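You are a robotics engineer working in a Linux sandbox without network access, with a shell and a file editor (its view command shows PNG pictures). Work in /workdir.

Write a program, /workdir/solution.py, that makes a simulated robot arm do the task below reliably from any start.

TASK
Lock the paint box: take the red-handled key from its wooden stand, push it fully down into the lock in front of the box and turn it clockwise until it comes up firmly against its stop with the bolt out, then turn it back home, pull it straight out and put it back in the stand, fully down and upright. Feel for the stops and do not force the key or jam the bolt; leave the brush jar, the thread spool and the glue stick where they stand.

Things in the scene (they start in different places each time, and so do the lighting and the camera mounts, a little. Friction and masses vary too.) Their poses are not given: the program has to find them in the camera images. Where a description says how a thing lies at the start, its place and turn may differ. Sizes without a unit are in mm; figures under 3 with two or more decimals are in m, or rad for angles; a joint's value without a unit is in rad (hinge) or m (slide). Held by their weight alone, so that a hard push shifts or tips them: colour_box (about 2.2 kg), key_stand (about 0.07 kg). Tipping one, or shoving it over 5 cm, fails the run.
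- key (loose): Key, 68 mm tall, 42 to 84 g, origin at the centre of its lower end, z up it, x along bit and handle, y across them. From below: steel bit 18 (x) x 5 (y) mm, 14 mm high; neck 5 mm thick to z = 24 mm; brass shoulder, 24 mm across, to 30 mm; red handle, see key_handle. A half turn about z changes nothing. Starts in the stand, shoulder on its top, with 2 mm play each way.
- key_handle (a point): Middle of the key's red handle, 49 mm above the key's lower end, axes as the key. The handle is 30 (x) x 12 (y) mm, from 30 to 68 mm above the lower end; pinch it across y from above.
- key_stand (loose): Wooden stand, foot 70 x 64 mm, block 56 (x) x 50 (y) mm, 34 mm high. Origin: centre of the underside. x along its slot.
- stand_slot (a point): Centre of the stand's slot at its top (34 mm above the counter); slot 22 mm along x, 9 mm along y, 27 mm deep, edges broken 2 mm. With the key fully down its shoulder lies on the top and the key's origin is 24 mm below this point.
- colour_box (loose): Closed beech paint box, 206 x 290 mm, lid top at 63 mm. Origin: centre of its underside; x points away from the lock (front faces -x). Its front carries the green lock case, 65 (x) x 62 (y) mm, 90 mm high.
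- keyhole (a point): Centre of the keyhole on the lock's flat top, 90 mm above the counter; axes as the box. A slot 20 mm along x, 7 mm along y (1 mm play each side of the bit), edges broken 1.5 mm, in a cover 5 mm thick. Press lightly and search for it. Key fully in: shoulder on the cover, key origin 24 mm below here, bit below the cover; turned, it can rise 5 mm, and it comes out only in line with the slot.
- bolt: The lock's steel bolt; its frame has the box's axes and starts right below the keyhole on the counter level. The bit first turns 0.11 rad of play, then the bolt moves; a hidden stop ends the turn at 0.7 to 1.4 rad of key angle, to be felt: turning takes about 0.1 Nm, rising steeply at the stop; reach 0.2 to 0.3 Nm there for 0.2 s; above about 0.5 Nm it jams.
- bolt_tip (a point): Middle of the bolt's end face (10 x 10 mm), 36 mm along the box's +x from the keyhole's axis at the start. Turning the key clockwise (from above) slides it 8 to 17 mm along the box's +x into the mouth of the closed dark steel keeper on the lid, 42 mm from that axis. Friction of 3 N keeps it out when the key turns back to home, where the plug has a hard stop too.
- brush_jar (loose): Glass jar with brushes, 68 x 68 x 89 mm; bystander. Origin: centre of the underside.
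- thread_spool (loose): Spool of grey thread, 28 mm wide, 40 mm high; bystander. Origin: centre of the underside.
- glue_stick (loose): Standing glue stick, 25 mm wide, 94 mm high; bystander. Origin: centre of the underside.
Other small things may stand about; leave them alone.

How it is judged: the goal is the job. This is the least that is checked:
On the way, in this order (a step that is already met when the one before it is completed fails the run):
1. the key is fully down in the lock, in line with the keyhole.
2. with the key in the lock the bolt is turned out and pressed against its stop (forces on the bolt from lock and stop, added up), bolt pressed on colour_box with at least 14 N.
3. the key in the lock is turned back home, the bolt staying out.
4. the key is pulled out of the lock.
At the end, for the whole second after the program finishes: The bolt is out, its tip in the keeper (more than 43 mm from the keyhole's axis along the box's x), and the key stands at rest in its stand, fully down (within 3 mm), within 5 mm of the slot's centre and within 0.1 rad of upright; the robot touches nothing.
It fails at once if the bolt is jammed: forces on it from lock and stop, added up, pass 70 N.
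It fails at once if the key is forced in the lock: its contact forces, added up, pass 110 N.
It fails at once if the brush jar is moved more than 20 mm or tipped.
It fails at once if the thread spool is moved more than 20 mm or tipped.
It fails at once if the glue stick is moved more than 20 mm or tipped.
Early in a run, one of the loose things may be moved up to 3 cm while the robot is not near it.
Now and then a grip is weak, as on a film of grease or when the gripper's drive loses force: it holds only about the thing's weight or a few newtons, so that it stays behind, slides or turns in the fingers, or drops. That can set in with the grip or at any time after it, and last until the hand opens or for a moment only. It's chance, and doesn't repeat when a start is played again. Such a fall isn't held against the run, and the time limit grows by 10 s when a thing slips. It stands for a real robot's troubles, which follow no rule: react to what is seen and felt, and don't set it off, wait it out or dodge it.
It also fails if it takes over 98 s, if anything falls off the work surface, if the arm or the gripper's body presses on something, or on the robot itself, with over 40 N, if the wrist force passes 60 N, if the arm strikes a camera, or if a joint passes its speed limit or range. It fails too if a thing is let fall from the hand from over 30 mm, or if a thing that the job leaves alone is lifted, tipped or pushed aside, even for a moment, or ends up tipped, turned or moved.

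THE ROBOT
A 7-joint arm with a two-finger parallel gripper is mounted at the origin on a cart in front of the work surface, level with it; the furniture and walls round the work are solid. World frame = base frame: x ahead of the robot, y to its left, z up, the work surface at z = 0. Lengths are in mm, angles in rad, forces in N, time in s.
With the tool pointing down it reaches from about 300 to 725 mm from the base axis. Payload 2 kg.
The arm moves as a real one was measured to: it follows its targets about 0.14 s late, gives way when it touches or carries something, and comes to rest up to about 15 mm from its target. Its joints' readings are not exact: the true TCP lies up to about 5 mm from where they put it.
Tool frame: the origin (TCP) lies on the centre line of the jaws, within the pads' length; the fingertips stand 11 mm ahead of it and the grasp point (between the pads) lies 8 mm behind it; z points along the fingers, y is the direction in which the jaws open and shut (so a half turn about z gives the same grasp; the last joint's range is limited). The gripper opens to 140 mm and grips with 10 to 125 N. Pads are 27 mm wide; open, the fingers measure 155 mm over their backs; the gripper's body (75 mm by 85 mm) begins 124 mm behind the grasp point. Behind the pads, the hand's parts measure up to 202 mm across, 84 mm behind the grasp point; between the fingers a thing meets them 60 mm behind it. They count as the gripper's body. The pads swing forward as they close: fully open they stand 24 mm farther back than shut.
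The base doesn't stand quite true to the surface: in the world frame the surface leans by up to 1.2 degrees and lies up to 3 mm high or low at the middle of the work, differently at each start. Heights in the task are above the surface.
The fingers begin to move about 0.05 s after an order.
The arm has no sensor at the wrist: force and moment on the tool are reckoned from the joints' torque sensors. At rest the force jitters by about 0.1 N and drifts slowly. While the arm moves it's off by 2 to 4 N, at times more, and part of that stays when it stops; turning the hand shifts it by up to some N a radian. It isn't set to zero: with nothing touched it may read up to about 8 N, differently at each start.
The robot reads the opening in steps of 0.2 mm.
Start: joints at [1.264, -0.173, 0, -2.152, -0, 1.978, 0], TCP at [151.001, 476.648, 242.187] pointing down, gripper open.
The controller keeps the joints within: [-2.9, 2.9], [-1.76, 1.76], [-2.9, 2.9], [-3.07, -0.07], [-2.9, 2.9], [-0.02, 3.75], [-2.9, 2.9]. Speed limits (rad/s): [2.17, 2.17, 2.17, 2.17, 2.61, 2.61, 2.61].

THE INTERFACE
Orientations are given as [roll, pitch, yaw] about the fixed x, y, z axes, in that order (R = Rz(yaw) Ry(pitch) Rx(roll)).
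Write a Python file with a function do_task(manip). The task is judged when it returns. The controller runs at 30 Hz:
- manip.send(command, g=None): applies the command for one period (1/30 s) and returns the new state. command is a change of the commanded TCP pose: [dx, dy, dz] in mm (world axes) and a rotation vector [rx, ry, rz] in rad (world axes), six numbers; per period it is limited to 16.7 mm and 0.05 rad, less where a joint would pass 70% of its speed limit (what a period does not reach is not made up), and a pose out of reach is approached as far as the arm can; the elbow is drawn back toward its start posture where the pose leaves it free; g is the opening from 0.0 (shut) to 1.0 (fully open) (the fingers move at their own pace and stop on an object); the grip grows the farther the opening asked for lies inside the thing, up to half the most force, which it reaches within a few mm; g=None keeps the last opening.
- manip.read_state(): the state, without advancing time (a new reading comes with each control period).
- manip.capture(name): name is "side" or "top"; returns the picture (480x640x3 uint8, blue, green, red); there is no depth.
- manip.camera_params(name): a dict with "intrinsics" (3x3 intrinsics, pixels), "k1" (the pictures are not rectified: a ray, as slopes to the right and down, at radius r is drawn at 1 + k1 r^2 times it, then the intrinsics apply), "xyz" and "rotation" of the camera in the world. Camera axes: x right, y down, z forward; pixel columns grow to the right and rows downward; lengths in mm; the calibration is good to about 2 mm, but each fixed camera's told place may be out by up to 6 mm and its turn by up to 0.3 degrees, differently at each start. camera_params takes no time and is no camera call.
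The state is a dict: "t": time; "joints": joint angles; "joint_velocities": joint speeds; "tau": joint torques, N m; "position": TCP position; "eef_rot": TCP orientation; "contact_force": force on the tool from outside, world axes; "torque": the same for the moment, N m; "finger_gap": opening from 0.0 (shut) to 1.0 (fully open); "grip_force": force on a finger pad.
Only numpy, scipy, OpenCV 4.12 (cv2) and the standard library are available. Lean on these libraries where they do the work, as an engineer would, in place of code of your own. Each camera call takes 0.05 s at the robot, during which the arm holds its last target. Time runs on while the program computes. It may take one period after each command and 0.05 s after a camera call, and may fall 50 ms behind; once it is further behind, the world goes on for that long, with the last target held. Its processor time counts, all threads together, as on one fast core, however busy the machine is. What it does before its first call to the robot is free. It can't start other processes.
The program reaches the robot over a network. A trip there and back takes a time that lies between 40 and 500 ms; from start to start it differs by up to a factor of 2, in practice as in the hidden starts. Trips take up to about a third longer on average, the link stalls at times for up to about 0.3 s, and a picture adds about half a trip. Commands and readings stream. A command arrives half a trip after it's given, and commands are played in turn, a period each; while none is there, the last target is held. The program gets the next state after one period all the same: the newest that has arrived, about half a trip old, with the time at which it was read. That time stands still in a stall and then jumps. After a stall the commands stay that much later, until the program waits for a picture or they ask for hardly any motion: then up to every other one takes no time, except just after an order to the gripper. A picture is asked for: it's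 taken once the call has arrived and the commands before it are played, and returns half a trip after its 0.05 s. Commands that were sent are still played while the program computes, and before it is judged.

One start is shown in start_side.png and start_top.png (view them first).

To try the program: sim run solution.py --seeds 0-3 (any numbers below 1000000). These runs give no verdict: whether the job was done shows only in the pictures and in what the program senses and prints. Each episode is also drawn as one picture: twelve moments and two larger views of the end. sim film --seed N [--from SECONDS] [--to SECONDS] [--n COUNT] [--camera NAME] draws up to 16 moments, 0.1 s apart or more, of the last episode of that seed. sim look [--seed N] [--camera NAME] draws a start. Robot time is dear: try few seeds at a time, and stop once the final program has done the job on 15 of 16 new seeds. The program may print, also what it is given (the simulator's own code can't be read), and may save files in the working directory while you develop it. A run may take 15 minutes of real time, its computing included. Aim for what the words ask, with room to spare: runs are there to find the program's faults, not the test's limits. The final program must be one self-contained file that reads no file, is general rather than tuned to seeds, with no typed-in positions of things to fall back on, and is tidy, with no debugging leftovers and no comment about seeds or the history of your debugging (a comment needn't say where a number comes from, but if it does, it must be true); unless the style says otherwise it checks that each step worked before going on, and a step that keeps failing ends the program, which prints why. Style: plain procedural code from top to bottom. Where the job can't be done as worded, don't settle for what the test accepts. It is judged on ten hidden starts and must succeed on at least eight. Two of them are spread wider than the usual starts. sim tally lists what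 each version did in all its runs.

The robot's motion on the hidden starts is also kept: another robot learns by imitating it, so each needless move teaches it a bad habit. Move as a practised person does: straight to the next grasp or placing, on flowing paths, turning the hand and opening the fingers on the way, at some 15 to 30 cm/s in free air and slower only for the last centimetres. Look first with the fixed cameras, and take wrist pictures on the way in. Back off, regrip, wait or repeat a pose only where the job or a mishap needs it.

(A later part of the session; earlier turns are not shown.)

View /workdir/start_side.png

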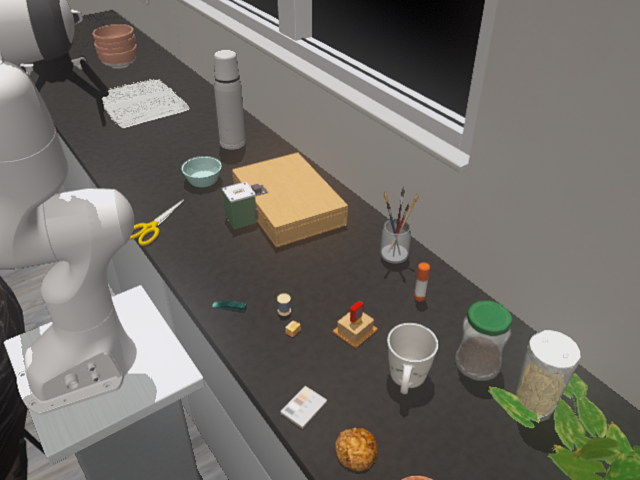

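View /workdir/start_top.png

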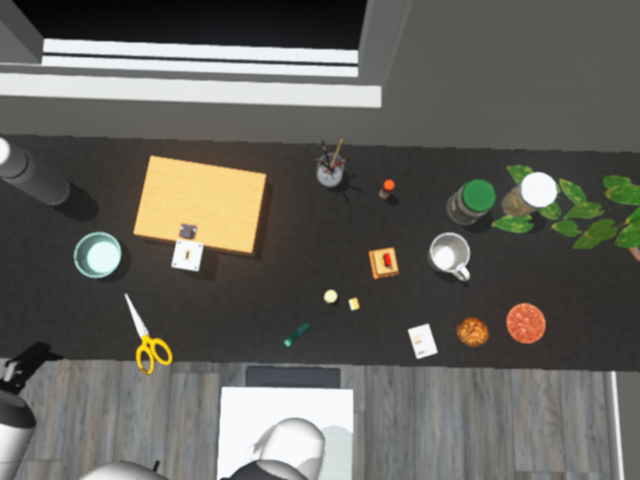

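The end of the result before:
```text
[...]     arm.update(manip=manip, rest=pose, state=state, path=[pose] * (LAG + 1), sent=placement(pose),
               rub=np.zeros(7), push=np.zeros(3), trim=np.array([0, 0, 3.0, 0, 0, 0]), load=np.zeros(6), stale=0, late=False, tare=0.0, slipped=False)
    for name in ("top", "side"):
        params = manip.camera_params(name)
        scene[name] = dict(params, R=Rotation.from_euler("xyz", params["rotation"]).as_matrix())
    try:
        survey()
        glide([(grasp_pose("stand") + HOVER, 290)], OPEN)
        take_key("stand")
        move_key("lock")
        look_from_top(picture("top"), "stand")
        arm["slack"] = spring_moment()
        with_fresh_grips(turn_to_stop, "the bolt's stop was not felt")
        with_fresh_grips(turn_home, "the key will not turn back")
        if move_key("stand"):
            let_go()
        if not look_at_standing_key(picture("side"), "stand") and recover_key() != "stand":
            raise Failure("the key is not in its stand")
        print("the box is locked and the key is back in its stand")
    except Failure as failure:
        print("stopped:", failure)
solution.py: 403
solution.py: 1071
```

```bash
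cd /workdir && sed -n '140,600p' solution.py
```

```bash
cd /workdir && sed -n '600,1032p' solution.py; ls; cat ed.py | head -80
```

```text
    points, normals = [], []
    for part in parts:
        pixels = project(cam, place(part, pose))
        hull = cv2.convexHull(pixels.astype(np.float32), returnPoints=False).ravel()
        for a, b in zip(hull, np.roll(hull, -1)):
            du, dv = pixels[b] - pixels[a]
            length = np.hypot(du, dv)
            if length > 4 and not (open_top and min(a, b) >= 4):
                share = np.linspace(1.5 / length, 1 - 1.5 / length, int(min(length - 1, 24)))[:, None]
                points.append(part[a] + share * (part[b] - part[a]))
                normals += [[dv / length, -du / length]] * len(share)
    return np.vstack(points), np.array(normals)


def fit_outline(feature, cam, parts, pose, search, contrast, turn=True, open_top=False):
    """Slide and turn the parts, at their height, onto a shape that is bright in the feature picture.

    Returns the pose and the share of the outline that lies on an edge.
    """
    pose = np.array(pose, float)
    feature = feature.astype(np.float32)
    points, normals = outline(cam, parts, pose, open_top)
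    shifts = np.mgrid[-search:search + 1, -search:search + 1].reshape(2, -1).T
    pixels = project(cam, place(points[::2], pose)) + shifts[:, None]
    step = sample(feature, pixels - normals[::2]) - sample(feature, pixels + normals[::2])
    best = shifts[np.argmax(step.clip(-contrast, 5 * contrast).sum(1))]
    pose[:3] = back_project(cam, project(cam, pose[:3]) + best, pose[2])
    along = np.arange(-3.5, 3.6, 0.25)
    middle = along[2:-2]
    for reach in (2.0, 1.5, 1.0):
        pixels = project(cam, place(points, pose))
        profile = sample(feature, pixels[:, None] + along[:, None] * normals[:, None])
        fall = profile[:, :-4] - profile[:, 4:]
        peak = np.argmax(fall * (np.abs(middle) <= reach), 1)
        height = fall[np.arange(len(fall)), peak]
        weight = (fall - 0.4 * height[:, None]).clip(1e-9) * (np.abs(middle - middle[peak, None]) <= 1.25)
        edges = pixels + normals * ((weight * middle).sum(1) / weight.sum(1))[:, None]

        def misfit(x):
            model = project(cam, place(points, pose + [x[0], x[1], 0, x[2] * turn]))
            return np.r_[(((model - edges) * normals).sum(1) + x[3])[height > contrast], 0.01 * x[:3], x[3]]

        fit = least_squares(misfit, np.zeros(4), loss="soft_l1", f_scale=0.25, x_scale=[1, 1, 0.03, 0.4], ftol=1e-2)
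        pose += [fit.x[0], fit.x[1], 0, fit.x[2] * turn]
    return pose, np.sum(np.abs(fit.fun[:-4]) < 0.7) / len(points)


def draw_handle(cam, origin, turn, corner, size, finger):
    """How much of each pixel of a square patch the handle's side, end and top cover."""
    fine = 8
    canvas = np.zeros((size * fine, size * fine, 3), np.uint8)
    near_x, near_y = np.sign((cam["xyz"] - origin) @ turn)[:2]
    red = block(27.5, 10.4, 32.2, 65.8)     # the red that shows: the edges are rounded
    inlay = block(20, 0, 36.7, 61, 5.2 * near_y)
    faces = [(red, (255, 0, 0)), (red[red[:, 0] * near_x > 0], (0, 255, 0)), (red[4:], (0, 0, 255)), (inlay, 0)]
    faces = [(origin + points @ turn.T, colour) for points, colour in faces]
    for points, colour in faces + ([] if finger is None else [(finger, 0)]):
        pixels = (project(cam, points) - corner + 0.5) * fine - 0.5
        cv2.fillConvexPoly(canvas, cv2.convexHull(np.int32(pixels * 16)), colour, cv2.LINE_8, 4)
    small = cv2.resize(canvas, (size, size), interpolation=cv2.INTER_AREA).astype(np.float32) / 255
    return cv2.GaussianBlur(small, (5, 5), 0.55).reshape(-1, 3)


def fit_handle(image, origin, yaw, pitch, search, finger=None, loose=()):
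    """Fit the key's red handle in a side picture, partly behind a finger if one is given.

    loose names the angles that may differ from those given. Returns the key's origin as the
    camera has it, its yaw and pitch, and the share of the red that the fit explains.
    """
    cam, size = scene["side"], 28
    to_middle = np.array([0, 0, 45.0])
    middle = origin + turn_of(yaw, pitch) @ to_middle
    corner = np.round(project(cam, middle)).astype(int) - size // 2
    side = size + 2 * search
    window = cv2.getRectSubPix(image, (side, side), tuple(corner + (size - 1) / 2)).astype(np.float32)
    red = redness(window).clip(0)
    orange = (red > 40) & (window[..., 1] - window[..., 0] > 0.15 * window[..., 2])
    usable = 1 - cv2.dilate(cv2.erode(orange.astype(np.uint8), np.ones((3, 3))), np.ones((5, 5)))
    template = draw_handle(cam, origin, turn_of(yaw, pitch), corner, size, finger).sum(1).reshape(size, size)
    u, v = cv2.minMaxLoc(cv2.matchTemplate(red.clip(0, 110) * usable, template, cv2.TM_CCOEFF))[3]
    red, usable = red[v:v + size, u:u + size].ravel(), usable[v:v + size, u:u + size].ravel()
    shift = np.array([u, v]) - search
    axes = across_ray(cam, middle)
    jump = back_project(cam, project(cam, middle) + shift, middle[2]) - middle
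    jump = jump @ axes.T @ axes
    free = np.flatnonzero([1, 1, "yaw" in loose, "pitch" in loose, finger is not None, finger is not None])

    def unpack(values):
        x = np.zeros(6)
        x[free] = values
        angles = yaw + 0.06 * x[2], pitch + 0.06 * x[3]
        return middle + jump + x[:2] @ axes - turn_of(*angles) @ to_middle, angles, x[4:] @ axes

    def misfit(values):
        at, angles, finger_shift = unpack(values)
        cover = None if finger is None else finger + jump + finger_shift
        faces = draw_handle(cam, at, turn_of(*angles), corner + shift, size, cover) * usable[:, None]
        level = np.linalg.solve(faces.T @ faces + 0.5 * np.eye(3), faces.T @ red + 0.5 * 110)
        return np.r_[faces @ level - red * usable, 2 * values]

    def slopes(values):
        return np.column_stack([misfit(values + d) - misfit(values - d) for d in 0.5 * np.eye(len(values))])

    fit = least_squares(misfit, np.zeros(len(free)), slopes, loss="soft_l1", f_scale=20, ftol=5e-3, max_nfev=12)
    at, angles, _ = unpack(fit.x)
    return at, *angles, 1 - np.sum(fit.fun ** 2) / (np.sum((red * usable) ** 2) + 1)


def fit_plate(side, pose, search, turn=False):
    """The lock's white cover in a side picture; the logarithm evens out the arm's shadow."""
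    cover = block(*FACE["lock"], -1.8, 0)
    return fit_outline(np.log(side[..., 0] + 10.0), scene["side"], [cover], pose, search, 0.15, turn)


def fit_face(top, holder, pose, search, turn=True):
    """The pale face of the stand or the lock in a top picture; the slot is at its centre."""
    return fit_outline(top[..., 0], scene["top"], [block(*FACE[holder], 0, 0)[:4]], pose, search, 10, turn)


def find_lock(top):
    """The keyhole's pose in a top picture, found by way of the box's lid."""
    cam = scene["top"]
    blue, green, red = cv2.split(top.astype(np.float32))
    lid = next(blobs((red - blue > 0.25 * red + 15) & (green > 0.68 * red) & (red > green)), [])
    if len(lid) < 3000:
        raise Failure("the paint box is not in sight")
    centre, along = long_axis(back_project(cam, cv2.convexHull(lid).reshape(-1, 2), 63))
    box, _ = fit_outline(green, cam, [block(206, 290, 0, 0)[:4]], [*centre, 63, half_turn(along + np.pi / 2)], 3, 15)
    guess = [*place(np.array([-135, 0, 27]), box), box[3]]
    lock, quality = fit_face(top, "lock", guess, 7, turn=False)
    if quality < 0.5:
        raise Failure("the lock is not in sight")
    return lock


def find_stand(top):
    """The slot's pose in a top picture: the red patch that has the stand's top round it."""
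    cam, fits = scene["top"], []
    for pixels, _ in zip(blobs((redness(top) > 70) & (top[..., 1] < 0.4 * top[..., 2])), range(8)):
        if 15 < len(pixels) < 250:
            centre, yaw = long_axis(back_project(cam, pixels, 62))
            fits += [fit_face(top, "stand", [*centre, TOP["stand"], yaw + off], 3) for off in (-0.25, 0, 0.25)]
    pose, quality = max(fits, key=lambda fit: fit[1], default=(None, 0))
    if quality < 0.6:
        raise Failure("the key and its stand are not in sight")
    return fit_face(top, "stand", pose, 1)[0]


def find_lying_key(top):
    """The middle of the fallen key's handle in a top picture with the way its bit points, and the
    handle's width from above: 30 if it lies flat, 12 if on its edge.

    The handle is the red patch that has brass, and beyond that bright steel, off one of its sides.
    """
    cam, found = scene["top"], []
    brass, steel = top[..., 1].astype(np.float32) - top[..., 0], top[..., 0].astype(np.float32)
    red = ((redness(top) > 60) & (top[..., 1] < 0.5 * top[..., 2])).astype(np.uint8)
    for pixels, _ in zip(blobs(cv2.morphologyEx(red, cv2.MORPH_CLOSE, np.ones((3, 3)))), range(10)):
        if not 40 < len(pixels) < 300 or scene["red"][pixels[:, 1], pixels[:, 0]].mean() > 0.6:
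            continue
        under = support(back_project(cam, pixels.mean(0)[None], 40))[0]
        centre, along = long_axis(back_project(cam, pixels, under + 15))
        width = 30 if np.ptp(back_project(cam, pixels, under + 15) @ turn_of(along)[:, 1]) > 21 else 12
        for yaw in along + np.arange(4) * np.pi / 2:
            pose = np.r_[centre, under + LYING[width][0], yaw]
            shoulder = project(cam, place(np.array([[22, -6, 3], [22, 0, 3], [22, 6, 3]]), pose))
            bit = project(cam, place(np.array([[39, 0, 6], [44, 0, 6]]), pose))
            found.append((min(sample(brass, shoulder).mean(), 150) + min(sample(steel, bit).mean(), 150), pose, width))
    score, pose, width = max(found, key=lambda entry: entry[0], default=(0, None, 0))
    if score < 140:
        raise Failure("the fallen key is not in sight")
    return pose, width


def find_jars(top, lock):
    """The centres of pale things of the brush jar's size in a top picture."""
    pale = (top.min(2) > 85) & (top[..., 2].astype(int) - top[..., 0] < 35)
    centres = []
    for pixels, _ in zip(blobs(cv2.morphologyEx(pale.astype(np.uint8), cv2.MORPH_CLOSE, np.ones((5, 5)))), range(25)):
        centre = back_project(scene["top"], pixels.mean(0), 45)[:2]
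        if 300 < len(pixels) < 1800 and np.linalg.norm(centre - lock[:2]) > 60:
            centres.append(centre)
    return centres


# ---------------------------------------------------------------- estimation
# A point is a pair (matrix, vector): its true place is matrix @ unknowns + vector.

def value(point):
    return point[0] @ scene["x"] + point[1]


def observe(rows, values, sigma):
    gain = scene["P"] @ rows.T @ np.linalg.inv(rows @ scene["P"] @ rows.T + np.diag(np.square(sigma)))
    scene["x"] = scene["x"] + gain @ (values - rows @ scene["x"])
    scene["P"] = scene["P"] - gain @ rows @ scene["P"]


def loosen(unknowns, sigma):
    scene["P"][unknowns, unknowns] += np.eye(2) * sigma ** 2


def counter_point(spot):
    """The point at the spot's x and y that lies the spot's z above the leaning counter."""
    matrix = np.zeros((3, len(SPREAD)))
    matrix[2, COUNTER] = np.r_[1, spot[:2] - scene["middle"]]
    return matrix, spot


def slot_point(holder, rise=0.0):
    matrix, _ = counter_point(scene["x"][SLOT[holder]])
    matrix[:2, SLOT[holder]] = np.eye(2)
    return matrix, np.array([0, 0, TOP[holder] + rise])


def tcp_point():
    matrix = np.zeros((3, len(SPREAD)))
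    matrix[:, JOINT_ERROR] = arm_model(arm["state"]["joints"])[0][:3]
    return matrix, arm["state"]["position"]


def held_key_point():
    """The lower end of the key in the hand; it lies midway between the pads."""
    matrix, vector = tcp_point()
    matrix[:, IN_HAND] = turn_of(*hand()[3:])[:, [0, 2]]
    return matrix, vector


def as_seen(name, point):
    """The point as it appears to a camera whose told place and turn are out."""
    matrix = point[0].copy()
    matrix[:, CAMERA_ERROR[name]] = np.c_[np.eye(3), np.cross(np.eye(3), value(point) - scene[name]["xyz"]).T]
    return matrix, point[1]


def surprise(name, point, seen):
    """How far from where it was expected a camera shows the point."""
    return np.linalg.norm(across_ray(scene[name], seen) @ (seen - value(as_seen(name, point))))


def sight(name, point, seen, sigma):
    matrix, vector = as_seen(name, point)
    axes = across_ray(scene[name], seen)
    observe(axes @ matrix, axes @ (seen - vector), [sigma, sigma])


def grasp_pose(holder):
    """The hand pose, as the arm reads it, for pinching the key that stands in the holder."""
    error = tcp_point()[0] @ scene["x"]
    return np.r_[value(slot_point(holder, GRIP - DEPTH)) - error, scene["yaw"][holder], 0]


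def mouth_pose(holder):
    """The hand pose, as the arm reads it, that has the held key upright on the slot's mouth."""
    error = tcp_point()[0] @ scene["x"]
    angles = scene["yaw"][holder] + scene["quarter"], -scene["tilt"]
    offset = turn_of(*angles)[:, [0, 2]] @ scene["x"][IN_HAND]
    return np.r_[value(slot_point(holder)) - error - offset, angles]


def support(points):
    """The height of the box, the lock or the stand under each point; 0 over the counter."""
    heights = np.zeros(len(points))
    for holder, ahead, size, height in (("stand", 0, (70, 64), 34), ("lock", 135, (206, 290), 63), ("lock", 0, (66, 64), 90)):
        local = ((points - value(slot_point(holder))) @ turn_of(scene["yaw"][holder]))[:, :2] - [ahead, 0]
        heights[(2 * np.abs(local) < size).all(1)] = height
    return heights


# ---------------------------------------------------------------- looking

def picture(name):
    """A picture. It waits for the commands sent so far, so the arm is up to date afterwards."""
    image = arm["manip"].capture(name)
    arm["state"] = arm["manip"].read_state()
    arm["path"], arm["stale"], arm["late"] = [arm["path"][-1]] * (LAG + 1), 0, False
    return image


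def catch_up():
    """After a stall the commands stay late until a picture is waited for."""
    if arm["late"]:
        picture("side")


def survey():
    """Find the stand and the lock in both cameras."""
    top, side = picture("top"), picture("side")
    found = {"stand": find_stand(top), "lock": find_lock(top)}
    scene.update(x=np.zeros(len(SPREAD)), P=np.diag(SPREAD ** 2), tilt=0.0, quarter=0.0, yaw={},
                 jars=find_jars(top, found["lock"]), red=redness(top) > 45,
                 middle=(found["stand"][:2] + found["lock"][:2]) / 2)
    for holder, pose in found.items():
        scene["x"][SLOT[holder]] = pose[:2]
        scene["yaw"][holder] = pose[3]
        sight("top", slot_point(holder), pose[:3], 0.6)
    plate, quality = fit_plate(side, found["lock"], 10)
    if quality > 0.5:
        sight("side", slot_point("lock"), plate[:3], 0.4)
    key, _, _, quality = fit_handle(side, found["stand"][:3] - [0, 0, DEPTH], found["stand"][3], 0, 10)
    if quality > 0.6:
        sight("side", slot_point("stand", -DEPTH), key, 0.8)


def look_from_top(top, holder):
    """Find the holder again: it may have been moved, or shifted when the key was taken."""
    expected = value(as_seen("top", slot_point(holder)))
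    pose, quality = fit_face(top, holder, [*expected, scene["yaw"][holder]], 16)
    if quality > 0.6:
        loosen(SLOT[holder], 30)
        sight("top", slot_point(holder), pose[:3], 0.4)
        if abs(pose[3] - scene["yaw"][holder]) > 0.035:
            scene["yaw"][holder] = pose[3]


def look_at_lock(side):
    """Take in the lock's place in a side picture."""
    expected = value(as_seen("side", slot_point("lock")))
    plate, quality = fit_plate(side, [*expected, scene["yaw"]["lock"]], 14, turn=True)
    if quality > 0.6:
        if surprise("side", slot_point("lock"), plate[:3]) > 3:
            loosen(SLOT["lock"], 30)
            if abs(plate[3] - scene["yaw"]["lock"]) > 0.05:
                scene["yaw"]["lock"] = plate[3]
        sight("side", slot_point("lock"), plate[:3], 0.5 if quality > 0.95 else 0.9)


def look_at_fingers(side):
    """The open fingers show where the side camera has the hand."""
    fingers = [block(27, 6.5, -10, 25, sign * (gap() / 2 + 3.25)) for sign in (1, -1)]
    darkness = -np.log(side.max(2) + 5.0)
    expected = np.r_[value(as_seen("side", tcp_point())), hand()[3]]
    pose, quality = fit_outline(darkness, scene["side"], fingers, expected, 7, 0.12, turn=False, open_top=True)
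    if quality > 0.45 and surprise("side", tcp_point(), pose[:3]) < 12:
        sight("side", tcp_point(), pose[:3], 0.8)


def look_at_standing_key(side, holder):
    """Whether the key stands in the holder; if that is the stand, it may have been moved."""
    point = slot_point(holder, -DEPTH)
    key, yaw, _, quality = fit_handle(side, value(as_seen("side", point)), scene["yaw"][holder], 0, 18, loose=["yaw"])
    off = surprise("side", point, key)
    if quality > 0.8 and holder == "stand" and off > 1.5:
        loosen(SLOT[holder], 30)
        sight("side", point, key, 0.8)
        scene["yaw"][holder] = yaw
    return quality > 0.8 and (holder == "stand" or off < 6)


def key_in_stand_from_top(top):
    """Whether a top picture shows a narrow red bar where the standing key's handle would end."""
    pose = np.r_[value(as_seen("top", slot_point("stand", 68 - DEPTH - 5))), scene["yaw"]["stand"]]
    spots = np.array([(x, y, 0) for y in (0, -14, 14) for x in (-7, 0, 7)])
    red = sample(redness(top), project(scene["top"], place(spots, pose)))
    return red[:3].min() > 50 > red[3:].max()


def fit_pinched_key(side, expected):
    """The key between the pads: its origin, its tilt in them and the quality of the fit."""
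    yaw, hand_pitch = hand()[3:]
    turn, pitch = turn_of(yaw, hand_pitch), hand_pitch + scene["tilt"]
    tcp = value(as_seen("side", tcp_point()))
    near = np.sign((scene["side"]["xyz"] - tcp) @ turn[:, 1])
    finger = tcp + block(27, 6.5, -11, 60, near * 8.5) @ turn.T
    fits = [fit_handle(side, expected, yaw, pitch, 6, finger, ["pitch"])]
    if fits[0][3] < 0.88:
        for slid, turned in ((-12, 0), (12, 0), (0, -0.4), (0, 0.4)):
            swing = (turn_of(yaw, pitch) - turn_of(yaw, pitch + turned)) @ [0, 0, GRIP]
            fits.append(fit_handle(side, expected + swing + [0, 0, slid], yaw, pitch + turned, 5, finger, ["pitch"]))
    key, _, fitted, quality = max(fits, key=lambda fit: fit[3])
    if abs(fitted - pitch) < 0.09:     # within the fit's scatter
        key, _, fitted, quality = fit_handle(side, key, yaw, pitch, 2, finger)
    return key, fitted - hand_pitch, quality


def look_at_held_key(side):
    """Take in where the key is in the fingers, in which it may have slid or turned; False if it isn't seen."""
    expected, tilt = value(as_seen("side", held_key_point())), scene["tilt"]
    if scene["quarter"]:
        key, _, _, quality = fit_handle(side, expected, hand()[3] - scene["quarter"], 0, 6)
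    else:
        key, tilt, quality = fit_pinched_key(side, expected)
    if quality > 0.6:
        loosen(IN_HAND, (6 if arm["slipped"] else 0.8) + max(0, surprise("side", held_key_point(), key) - 4))
        sight("side", held_key_point(), key, 0.5)
        scene["tilt"], arm["slipped"] = tilt, False
    return quality > 0.6


# ---------------------------------------------------------------- moving

def hand():
    """The hand's pose as the arm reads it."""
    _, pitch, yaw = arm["state"]["eef_rot"]
    wanted = arm["path"][-1][3]
    return np.r_[arm["state"]["position"], wanted + (yaw - wanted + np.pi) % (2 * np.pi) - np.pi, pitch]


def gap():
    return 140 * arm["state"]["finger_gap"]


def stalled():
    return arm["stale"] > 1


def placement(pose):
    return pose[:3], Rotation.from_euler("xyz", [np.pi, pose[4], pose[3]])


def reading():
    return arm["state"]["position"], Rotation.from_euler("xyz", arm["state"]["eef_rot"])


def difference(to, start):
    """The shift and the rotation vector from one placement to another."""
    return np.r_[to[0] - start[0], (to[1] * start[1].inv()).as_rotvec()]


def force_up():
    return arm["state"]["contact_force"][2] - arm["tare"]


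def step(change=0.0, opening=None, steer=1.0, sink=None, slide=(0, 0)):
    """Move the wanted pose by change and send one command.

    The arm is soft and its joints stick, so the command leads the wanted pose: by what friction
    takes in the way each joint has to go, and by feedback on the reading, weighted by steer.
    In contact, sink lowers the command to press harder and slide is the way the key rubs along.
    Without sink the pressure eases off.
    """
    path, time = arm["path"], arm["state"]["t"]
    arm["path"] = path[1:] + [path[-1] + change]
    wanted = placement(arm["path"][-1])
    jacobian, spring = arm_model(arm["state"]["joints"])

    # Error along the path is mostly delay, and is not corrected.
    scale = np.array([1, 1, 1, 200, 200, 200])
    travel = difference(wanted, placement(path[0])) * scale / ((LAG + 1) * DT)
    error = difference(placement(path[-LAG]), reading())
    error -= travel / scale * (travel @ (error * scale)) / (travel @ travel + 15 ** 2)
    error *= steer * (not stalled()) / (1 + travel @ travel / 120 ** 2)
    advance = difference(wanted, placement(path[-1])) + 3 * DT * error
    arm["rub"] = np.clip(arm["rub"] + np.linalg.pinv(jacobian) @ advance / 0.003, -1, 1)
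    arm["trim"] = np.clip(arm["trim"] + 1.7 * DT * error, -14 / scale, 14 / scale)

    # Pressing would bend the hand sideways.
    pressure = 0.0 if sink is None else np.clip(1.2 * (force_up() - 1), 0, 9)
    arm["push"] = 0.7 * arm["push"] + 0.3 * pressure * np.r_[0.3 * np.array(slide), -1]
    bend = jacobian @ np.linalg.solve(spring, jacobian[:3].T @ arm["push"] / 1000) * SIDEWAYS
    arm["load"] = arm["load"] * (1 - 0.15 * (1 if sink is None else SIDEWAYS)) - [0, 0, sink or 0, 0, 0, 0]

    lead = jacobian @ np.linalg.solve(spring, FRICTION * arm["rub"]) + arm["trim"] + 0.3 * error + bend + arm["load"]
    target = wanted[0] + lead[:3], Rotation.from_rotvec(lead[3:]) * wanted[1]
    arm["state"] = arm["manip"].send(difference(target, arm["sent"]), opening)
    arm["sent"] = target
    arm["stale"] = arm["stale"] + 1 if arm["state"]["t"] == time else 0
    arm["late"] |= stalled()
    arm["slipped"] |= grip_weak()
```

```text

def adopt_hand_position(trim):
    """Make the place the hand is in the wanted one. What the command had beyond trim counts as load."""
    last = arm["path"][-1]
    pose = np.r_[hand()[:3], last[3:]]
    arm["load"] = arm["load"] + difference(placement(last), placement(pose)) + arm["trim"] - trim
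    arm["path"], arm["trim"] = [pose] * (LAG + 1), trim


def plan(legs):
    """The changes per period that flow through legs of (pose, speed), each starting as the last slows."""
    changes, start, begin, end = np.zeros((1500, 5)), arm["path"][-1], 0, 0
    for pose, speed in legs:
        length = np.linalg.norm((pose - start) * [1, 1, 1, 200, 300])
        ramp = int(np.clip(2 * np.sqrt(length), 8, 20))
        profile = np.convolve(np.ones(int(length / speed / DT) + 1), np.hanning(ramp + 2)[1:-1])
        changes[begin:begin + len(profile)] += np.outer(profile / profile.sum(), pose - start)
        start, end, begin = pose, max(end, begin + len(profile)), begin + len(profile) - ramp
    return changes[:end]


def glide(legs, opening=None, until=None):
    """Move through free air. Returns False if until() made the hand stop short."""
    for change in plan(legs):
        step(change, opening)
        if until and until():
            for share in np.linspace(0.9, 0.1, 8):
                step(change * share)
            return False
    return True


def settle():
    """Let the arm catch up with its commands."""
    for _ in range(20):
        before = hand()[:3]
        step()
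        if not arm["stale"] and np.linalg.norm(hand()[:3] - before) < 0.25:
            return


def work_fingers(opening, periods, **how):
    """Open or shut the fingers at an easy pace."""
    for share in np.linspace(arm["state"]["finger_gap"], opening, periods + 1)[1:]:
        step(opening=share, **how)


def press(force, slide=(0, 0)):
    """One period of going down until the hand presses with force, sliding the given way if any."""
    if stalled():
        return step(steer=0, sink=0, slide=slide)
    step(np.r_[8 * DT * np.array(slide), 0, 0, 0], steer=SIDEWAYS * np.any(slide), slide=slide,
         sink=DT * np.clip(6 * (force - force_up()), -25, 30))


def spring_moment():
    """The moment on the key, from how far the last joint's spring is wound; valid at a standstill.

    The sensor's error cancels in the joint's friction, which is its torque less the tool's moment.
    """
    state = arm["state"]
    jacobian, spring = arm_model(state["joints"])
    drive = (spring @ np.linalg.pinv(jacobian) @ difference(arm["sent"], reading()))[6]
    return drive - (state["tau"][6] - state["torque"][2])


# ---------------------------------------------------------------- the job

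def empty():
    return gap() < 4 or arm["state"]["grip_force"] < 0.03


def grip_weak():
    return arm["state"]["grip_force"] < 35 or empty()


def key_shifted():
    return abs(scene["tilt"]) > 0.08 or (np.abs(scene["x"][IN_HAND] - (0, -GRIP)) > (7, 11)).any()


def key_height(holder):
    """How far the held key's lower end is above the slot's mouth."""
    return value(held_key_point())[2] - value(slot_point(holder))[2]


def shut_on(width):
    """Shut the fingers on a part of the key so wide; returns whether they hold it firmly."""
    work_fingers((width + 2) / 140, 11)
    for count in range(18):
        step(opening=max(SHUT, (width - 4 * count) / 140), steer=0)
        if count > 2 and not grip_weak():
            break
    step(opening=SHUT, steer=0)
    scene["x"][IN_HAND], scene["P"][IN_HAND], scene["P"][:, IN_HAND] = (0, -GRIP), 0, 0
    loosen(IN_HAND, 10)
    arm["slipped"] = False
    return not grip_weak() and abs(gap() - width) < 7


def pinch(holder, yaw=None):
    """Bring the open fingers round the handle of the key in the holder and shut them; True if they hold it."""
    pose = grasp_pose(holder)
    if yaw is not None:
        pose[3] = yaw
    legs = [(pose + 25 * UP, 130)] if hand()[2] > pose[2] + 40 else []
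    arm["tare"] = arm["state"]["contact_force"][2]
    if not glide(legs + [(pose, 50)], OPEN, until=lambda: force_up() > 10):
        return False
    firm = shut_on(12)
    scene["tilt"] = scene["quarter"] = 0.0
    key, slot = held_key_point(), slot_point(holder, -DEPTH)
    axes = turn_of(hand()[3])[:, [0, 2]].T
    observe(axes @ (key[0] - slot[0]), axes @ (slot[1] - key[1]), [1.0, 0.7])
    return firm


def regrip(holder, yaw=None):
    """Let go of the key that stands in the holder and take it afresh."""
    for _ in range(TRIES):
        print(f"taking a fresh grip on the key in the {holder}")
        work_fingers(OPEN, 8, steer=0)
        if pinch(holder, yaw):
            return
    raise Failure(f"no firm grip on the key in the {holder}")


def travel(pose, height, opening=None, until=None):
    """Rise straight to the height, cross over, wide of any jar, and come down to the pose."""
    lifted, over = arm["path"][-1].copy(), pose.copy()
    lifted[2] = over[2] = height
    across = [(via, 260) for via in (detours(lifted, over) if height < 230 else []) + [over]]
    return glide([(lifted, 110), *across, (pose, 130)], opening, until)


def take_key(holder):
    """From above the key that stands in the holder, look at it and take hold of it."""
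    for _ in range(TRIES):
        settle()
        if holder == "stand":
            look_from_top(picture("top"), "lock")
        side = picture("side")
        look_at_lock(side)
        look_at_fingers(side)
        if not look_at_standing_key(side, holder):
            print("the key is hidden from the side; making way for the top camera")
            travel(arm["rest"], arm["rest"][2])
            look_from_top(picture("top"), holder)
            travel(grasp_pose(holder) + HOVER, arm["rest"][2])
        if pinch(holder):
            return
        if not empty():
            return regrip(holder)
        print("missed the key")
        work_fingers(OPEN, 8, steer=0)
        glide([(arm["path"][-1] + HOVER, 130)])
    raise Failure(f"can't get hold of the key in the {holder}")


def detours(start, end):
    """Waypoints that keep the hand wide of a jar, and of the brushes in it, between two poses."""
    way = (end - start)[:2]
    for jar in scene["jars"]:
        share = (jar - start[:2]) @ way / (way @ way + 1)
        via = start + share * (end - start)
        away = via[:2] - jar
        if 0.15 < share < 0.85 and np.linalg.norm(away) < 100:
            via[:2] = jar + 110 * away / np.linalg.norm(away)
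            return [via]
    return []


def carry(holder):
    """Lift the key straight up and bring it above the holder; False if it left the fingers."""
    clear = TOP["lock"] + 32 - min(scene["x"][IN_HAND][1], -GRIP)
    if not travel(mouth_pose(holder) + 20 * UP, clear, until=empty):
        return False
    settle()
    side = picture("side")
    if holder == "lock":
        look_at_lock(side)
    look_at_held_key(side)
    above = mouth_pose(holder) + 20 * UP
    if np.linalg.norm((above - hand()) * [1, 1, 0.7, 100, 100]) > 9:
        glide([(above, 80)], until=empty)
        settle()
        look_at_held_key(picture("side"))
    return not empty()


def seat(trim):
    """Press the key down until it rests."""
    heights = []
    while len(heights) < 75 and (len(heights) < 6 or heights[-6] - heights[-1] > 0.3 or force_up() < 4.5):
        press(7)
        if not stalled():
            heights.append(hand()[2])
    adopt_hand_position(trim)


def press_down():
    """Press the key, just taken hold of, down in its holder."""
    arm["tare"] = arm["state"]["contact_force"][2]
    seat(arm["trim"])


def lower_to(mouth):
    """Lower the hand through the pose until it meets something."""
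    changes = plan([(mouth + 5 * UP, 35), (mouth - 45 * UP, 24)])
    forces = []
    for change in changes:
        height = hand()[2] - mouth[2]
        if height > 9 or not forces:
            forces.append(arm["state"]["contact_force"][2])
            arm["tare"] = np.median(forces[-8:])
        while stalled():
            step(steer=0, sink=0)
        step(change, steer=SIDEWAYS * (force_up() < 2 and height > -5), sink=0)
        if force_up() > 4 or gap() < 4:
            break


def search(holder, trim):
    """Slide the key, pressed lightly on the holder's top, until it drops into the slot."""
    key, slot = held_key_point(), slot_point(holder)
    loosen(IN_HAND, 0.5)
    observe((key[0] - slot[0])[2:], (slot[1] - key[1])[2:] - 0.4, [0.6])
    mouth, level = mouth_pose(holder), hand()[2]
    axes = turn_of(mouth[3])[:2, :2]
    onward = np.copysign(1, (mouth - hand())[:2] @ axes)
    for target in mouth[:2] + SWEEP * onward @ axes.T:
        while np.linalg.norm(way := target - arm["path"][-1][:2]) > 0.3:
            press(4, way / np.linalg.norm(way))
            if hand()[2] < level - 2.5 or empty():
                adopt_hand_position(trim)
                return


def insert(holder):
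    """Put the key that hangs above the holder fully into it; returns whether it is seen to be in."""
    trim = arm["trim"]
    lower_to(mouth_pose(holder))
    for searches_left in (2, 1, 0):
        seat(trim)
        if empty():
            return False
        if not look_at_held_key(picture("side")) and arm["slipped"]:
            return False
        height = key_height(holder)
        if height < 5 - DEPTH:
            print(f"the key is down in the {holder}, {-height:.1f} mm deep")
            key, slot = held_key_point(), slot_point(holder, -DEPTH)
            observe(key[0] - slot[0], slot[1] - key[1], [0.8, 0.8, 0.3] if holder == "lock" else [1.5, 1.5, 0.3])
            return True
        if height < -8 and abs(scene["tilt"]) > 0.6:     # a key being stood up drops the rest of the way
            return True
        if height < -8:
            print("the key is only part of the way in")
            regrip(holder)
        elif searches_left:
            print(f"searching for the {holder}'s slot")
            search(holder, trim)
    return False


def touch_down(pose):
    """Feel the way down to the pose, at which the hand or the key should meet a surface."""
    trim, arm["tare"] = arm["trim"], arm["state"]["contact_force"][2]
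    if not glide([(pose + 18 * UP, 45)], until=lambda: force_up() > 6):
        glide([(arm["path"][-1] + 80 * UP, 100)])
        raise Failure("the fallen key lies where the hand can't get at it")
    lower_to(pose)
    adopt_hand_position(trim)


def pinch_lying(pose, width):
    """Pinch the lying key with the fingertips just clear of what it lies on."""
    touch_down(pose)
    glide([(arm["path"][-1] + 2.5 * UP, 30)])
    return shut_on(width)


def stand_fallen_key_up(top):
    """Find the fallen key in a top picture and put it in the stand, as far as that succeeds.

    It is taken from above and laid on the box's lid, where there is room to take it again with the
    hand leaning back from the bit. Leaning the hand over to the other side then stands it up.
    """
    lying, width = find_lying_key(top)
    (height, slope), opening = LYING[width], (width + 18) / 140
    point = counter_point(lying[:3])
    apparent = value(as_seen("top", point))
    middle = back_project(scene["top"], project(scene["top"], lying[:3]), apparent[2]) - apparent + value(point)
    pose = np.r_[middle - [0, 0, height - 11], half_turn(lying[3]), 0]
    ahead = np.sign(np.cos(lying[3] - pose[3]))      # 1 if the bit points along the hand's x
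    travel(pose + 105 * UP, arm["rest"][2], opening)
    pose[:3] -= tcp_point()[0] @ scene["x"]
    if not pinch_lying(pose, width):
        return

    lid = place(np.array([105, 30, -27.0]), np.r_[value(slot_point("lock")), scene["yaw"]["lock"]])
    pose = np.r_[lid + [0, 0, 13], ahead * np.pi / 2, 0]
    if not travel(pose + 40 * UP, 150, until=empty):
        return
    touch_down(pose)
    work_fingers(opening, 9, steer=0)
    lying = np.r_[hand()[:3] + [0, 0, height - 13], np.pi / 2]
    if width == 12:      # at the stand the hand will lean along x: to the side where the arm has room
        ahead = 1 if scene["x"][SLOT["stand"]][0] < 480 else -1
    pose[3:] = ahead * np.pi / 2, -ahead * LEAN
    lowest_corner = turn_of(*pose[3:]) @ [-ahead * 13.5, 0, -11]
    pose[:3] = lying[:3] - [0, 0, height] - lowest_corner
    glide([(arm["path"][-1] + 45 * UP, 80), (pose + 40 * UP, 200)])
    if not pinch_lying(pose, width):
        return

    end = place(49 * np.array([np.cos(slope), 0, np.sin(slope)]), lying)
    scene["x"][IN_HAND] = ((end - hand()[:3]) @ turn_of(*hand()[3:]))[[0, 2]]
    scene["tilt"] = -ahead * (np.pi / 2 + slope - LEAN)
    scene["quarter"] = ahead * np.pi / 2 * (width == 30)
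    if carry("stand"):
        insert("stand")
    work_fingers(opening, 9, steer=0)
    back = np.r_[40 * turn_of(*hand()[3:])[:, 2], 0, 0]
    glide([(arm["path"][-1] + back + 25 * UP, 100), (grasp_pose("stand") + HOVER, 170)])


def recover_key():
    """Find the key after it has left the fingers; returns the holder it then stands in."""
    for _ in range(TRIES):
        lowest = min(TOP, key=lambda holder: np.linalg.norm((grasp_pose(holder) - hand())[:2]))
        glide([(arm["path"][-1] + max(0, (grasp_pose(lowest) + HOVER)[2] - arm["path"][-1][2]) * UP, 150)], OPEN)
        settle()
        side = picture("side")
        for holder in TOP:
            if look_at_standing_key(side, holder):
                return holder
        travel(arm["rest"], arm["rest"][2])
        top = picture("top")
        look_from_top(top, "stand")
        if key_in_stand_from_top(top):
            return "stand"
        stand_fallen_key_up(top)
    raise Failure("the fallen key could not be put back in its stand")


def move_key(holder):
    """Take the pinched key to the holder and put it fully in. Returns whether it is still in the hand."""
    for _ in range(TRIES + 1):
        if carry(holder) and insert(holder):
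            return True
        if empty():
            print("the key has left the fingers")
            found = recover_key()
            if found == holder == "stand":
                return False
            above = grasp_pose(found) + HOVER
            travel(above, max(above[2], hand()[2]), OPEN)
            take_key(found)
            if found == holder:
                press_down()
                return True
    raise Failure(f"the key will not go into the {holder}")


def key_angle():
    """How far the hand has turned clockwise from the line of the keyhole."""
    return scene["yaw"]["lock"] - hand()[3]


def turn_step(rate):
    """One period of turning the key clockwise about its own axis, keeping it pressed down."""
    yaw = arm["path"][-1][3]
    swing = (turn_of(yaw) - turn_of(yaw - rate * DT))[:, 0] * scene["x"][IN_HAND][0]
    step(np.r_[swing, -rate * DT, 0], steer=0, sink=0)


def turn_until_felt(way, slow_from, feel_from, limit):
    """Turn clockwise (way 1) or back (way -1), briskly up to the angle slow_from and then slowly.

    The moment's reading drifts too much as the hand turns to show a stop. But at a steady rate
    the hand falls behind its command only as far as the moment on it grows, so that is watched.
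    Returns True when it grows, or when a stall has left too many commands under way to go on
    toward the bolt's stop; False at the limit or if the grip gives.
    """
    start, rate, behind = key_angle(), None, []
    while not grip_weak():
        ordered = scene["yaw"]["lock"] - arm["path"][-1][3]
        if way * (ordered - limit) > 0:
            break
        slow = way * (ordered - slow_from) > 0
        if rate != (rate := 0.165 if slow else 0.6 if way > 0 else 0.9):
            behind = []
        turn_step(way * rate)
        state = arm["state"]
        if way * (key_angle() - start) > 0.08 * rate and not arm["stale"]:
            behind.append(rate * state["t"] - way * (key_angle() + WRIST_LAG * state["joint_velocities"][6]))
        feeling = behind and way * (key_angle() - feel_from) > 0
        growth = WRIST_SPRING * (behind[-1] - min(behind[-10:])) if feeling else 0
        if slow and (growth > 0.035 or arm["late"] and way > 0):
            # Take back what the hand has yet to follow, so that it stops at once.
            arm["path"] = [pose + [0, 0, 0, way * rate * WRIST_LAG, 0] for pose in arm["path"]]
            return True
    return False


def standing_moment():
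    """Hold the key still and return the moment on it."""
    angles = []
    turn_step(0)
    catch_up()
    while len(angles) < 10 or abs(angles[-1] - angles[-4]) > 0.0012 and len(angles) < 40:
        turn_step(0)
        if not arm["stale"]:
            angles.append(key_angle())
    catch_up()
    return spring_moment() - arm["slack"]


def turn_to_stop():
    """Turn clockwise to the bolt's stop and lean on it; False if the grip gives or no stop comes."""
    while turn_until_felt(1, 0.58, 0.5, 1.65):
        certain = FIRM + 0.08 if arm["late"] or key_angle() < 0.66 else FIRM
        moment = standing_moment()
        firm = moment > certain
        # Short of that, a little more turn tells a stop from a stiff spot.
        while moment > 0.17 and not firm and not grip_weak():
            before, more = moment, max(FIRM - moment, 0.045)
            for _ in range(5):
                turn_step(more / GIVE / (5 * DT))
            moment = standing_moment()
            if moment - before < 0.45 * more and moment < FIRM + 0.08:
                break
            firm = moment > FIRM - 0.04
an.py
c.py
data
dev.py
dv.py
ed.py
edlib.py
exp1.py
grab.py
id.py
inj.sh
inj.txt
lib.py
m_side.png
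m_top.png
mont.py
mysim.py
off.py
p.png
p.py
per0.py
pics
pl.py
q.png
run.sh
solution.py
sp.py
start_side.png
start_top.png
t2.py
t3.py
t4.py
tq.py
tq2.py
tq3.py
tq4.py
tune.py
v1.py
v2.py
v3.py
v4.py
v5.py
vis.py
work.py
wrap.txt
z.png
z.py
z2.png
from edlib import *
rep("plan([(mouth + 5 * UP, 35), (mouth - 45 * UP, 24)])","plan([(mouth + 13 * UP, 30), (mouth - 45 * UP, 24)])")
rep('''    start, rate, behind = key_angle(), None, []
''','''    start, slow, behind = key_angle(), False, []
''')
rep('''        slow = way * (ordered - slow_from) > 0
        if rate != (rate := 0.165 if slow else 0.6 if way > 0 else 0.9):
            behind = []
''','''        if not slow and way * (ordered - slow_from) > 0:
            slow, behind = True, []
        rate = 0.165 if slow else 0.6 if way > 0 else 0.9
''')
rep('''    """Turn clockwise (way 1) or back (way -1), briskly up to the angle slow_from and then slowly.
''','''    """Turn clockwise (way 1) or back (way -1): briskly up to the angle slow_from, then slowly, and
    from the angle feel_from on feeling for a stop.
''')
rep('''    travel = difference(wanted''','''    motion = difference(wanted''')
rep("error -= travel / scale * (travel @ (error * scale)) / (travel @ travel + 15 ** 2)","error -= motion / scale * (motion @ (error * scale)) / (motion @ motion + 15 ** 2)")
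rep("(1 + travel @ travel / 120 ** 2)","(1 + motion @ motion / 120 ** 2)")
rep("def grip_weak():",'''def grip_weak():''')
rep("def empty():\n",'def empty():\n    """Whether the fingers hold nothing."""\n')
rep("def key_shifted():\n",'def key_shifted():\n    """Whether the key sits too askew in the fingers to be turned."""\n')
rep("def stalled():\n",'def stalled():\n    """Whether the link has stopped bringing new readings."""\n')
rep("def observe(rows, values, sigma):\n",'def observe(rows, values, sigma):\n    """Kalman update with the measurement rows @ unknowns = values."""\n')
rep("def loosen(unknowns, sigma):\n",'def loosen(unknowns, sigma):\n    """Allow for a pair of unknowns having changed by about sigma."""\n')
rep("def sight(name, point, seen, sigma):\n",'def sight(name, point, seen, sigma):\n    """Take in that a camera shows the point on its ray through seen."""\n')
rep('''        lowest = min(TOP''','''        nearest = min(TOP''')
rep('''        glide([(arm["path"][-1] + max(0, (grasp_pose(lowest) + HOVER)[2] - arm["path"][-1][2]) * UP, 150)], OPEN)
''','''        rise = max(0, (grasp_pose(nearest) + HOVER - arm["path"][-1])[2])
        glide([(arm["path"][-1] + rise * UP, 150)], OPEN)
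''')
rep('''    scene.update(x=np.zeros(len(SPREAD)), P=np.diag(SPREAD ** 2), tilt=0.0, quarter=0.0, yaw={},
                 jars=find_jars(top, found["lock"]), red=redness(top) > 45,
                 middle=(found["stand"][:2] + found["lock"][:2]) / 2)
''','''    scene.update(
        x=np.zeros(len(SPREAD)), P=np.diag(SPREAD ** 2),    # the filter's unknowns and their covariance
        middle=(found["stand"][:2] + found["lock"][:2]) / 2,
        yaw={},                                             # of each slot
        tilt=0.0,                                           # of the held key, about the jaws' line
        quarter=0.0,                                        # the hand's yaw less the held key's
        jars=find_jars(top, found["lock"]),
        red=redness(top) > 45)                              # what is red from above before any fall
''')
between("def do_task","    try:",'''def connect(manip):
    """Start the path follower where the arm stands and read the cameras' calibration."""
    state = manip.read_state()
    pose = np.r_[state["position"], state["eef_rot"][2], 0]
    arm.update(
        manip=manip, state=state,
        rest=pose,                            # where the arm is out of the cameras' way
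        path=[pose] * (LAG + 1),              # the latest wanted poses
        sent=placement(pose),                 # the commanded placement
        rub=np.zeros(7),                      # which way each joint's friction is being overcome
        trim=np.array([0, 0, 3.0, 0, 0, 0]),  # integral feedback, starting at the arm's sag
        push=np.zeros(3), load=np.zeros(6),   # the force on what is touched, and the command's offset for it
        tare=0.0, slack=0.0,                  # the force reading and the spring's moment with no load
        stale=0, late=False,                  # periods without a new reading; a stall since the last picture
        slipped=False)                        # the grip has been weak since the key was last seen
    for name in ("top", "side"):
        params = manip.camera_params(name)
        scene[name] = dict(params, R=Rotation.from_euler("xyz", params["rotation"]).as_matrix())


def do_task(manip):
    connect(manip)
''')
between("# The things","arm = {}",'''# The things
TOP = {"stand": 34.0, "lock": 90.0}            # height of each slot's mouth
FACE = {"stand": (56, 50), "lock": (66, 64)}   # the pale face round each slot
DEPTH = 24.0                                   # how far the key goes into either
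LYING = {30: (10.0, 0.16), 12: (15.0, 0.0)}    # a key flat or on edge: its handle's height, its slope up to the bit

# The handling
OPEN, SHUT = 0.3, 0.0
GRIP = 58.0          # the TCP's height above the key's lower end
HOVER = 80 * UP      # from a grasp to where the fingers don't hide the key
FIRM = 0.27          # N m with which to lean on the bolt's stop
GIVE = 2.4           # N m per rad that the hand turns on against a stop
LEAN = 0.87          # of the hand, for standing a lying key up
TRIES = 3
```

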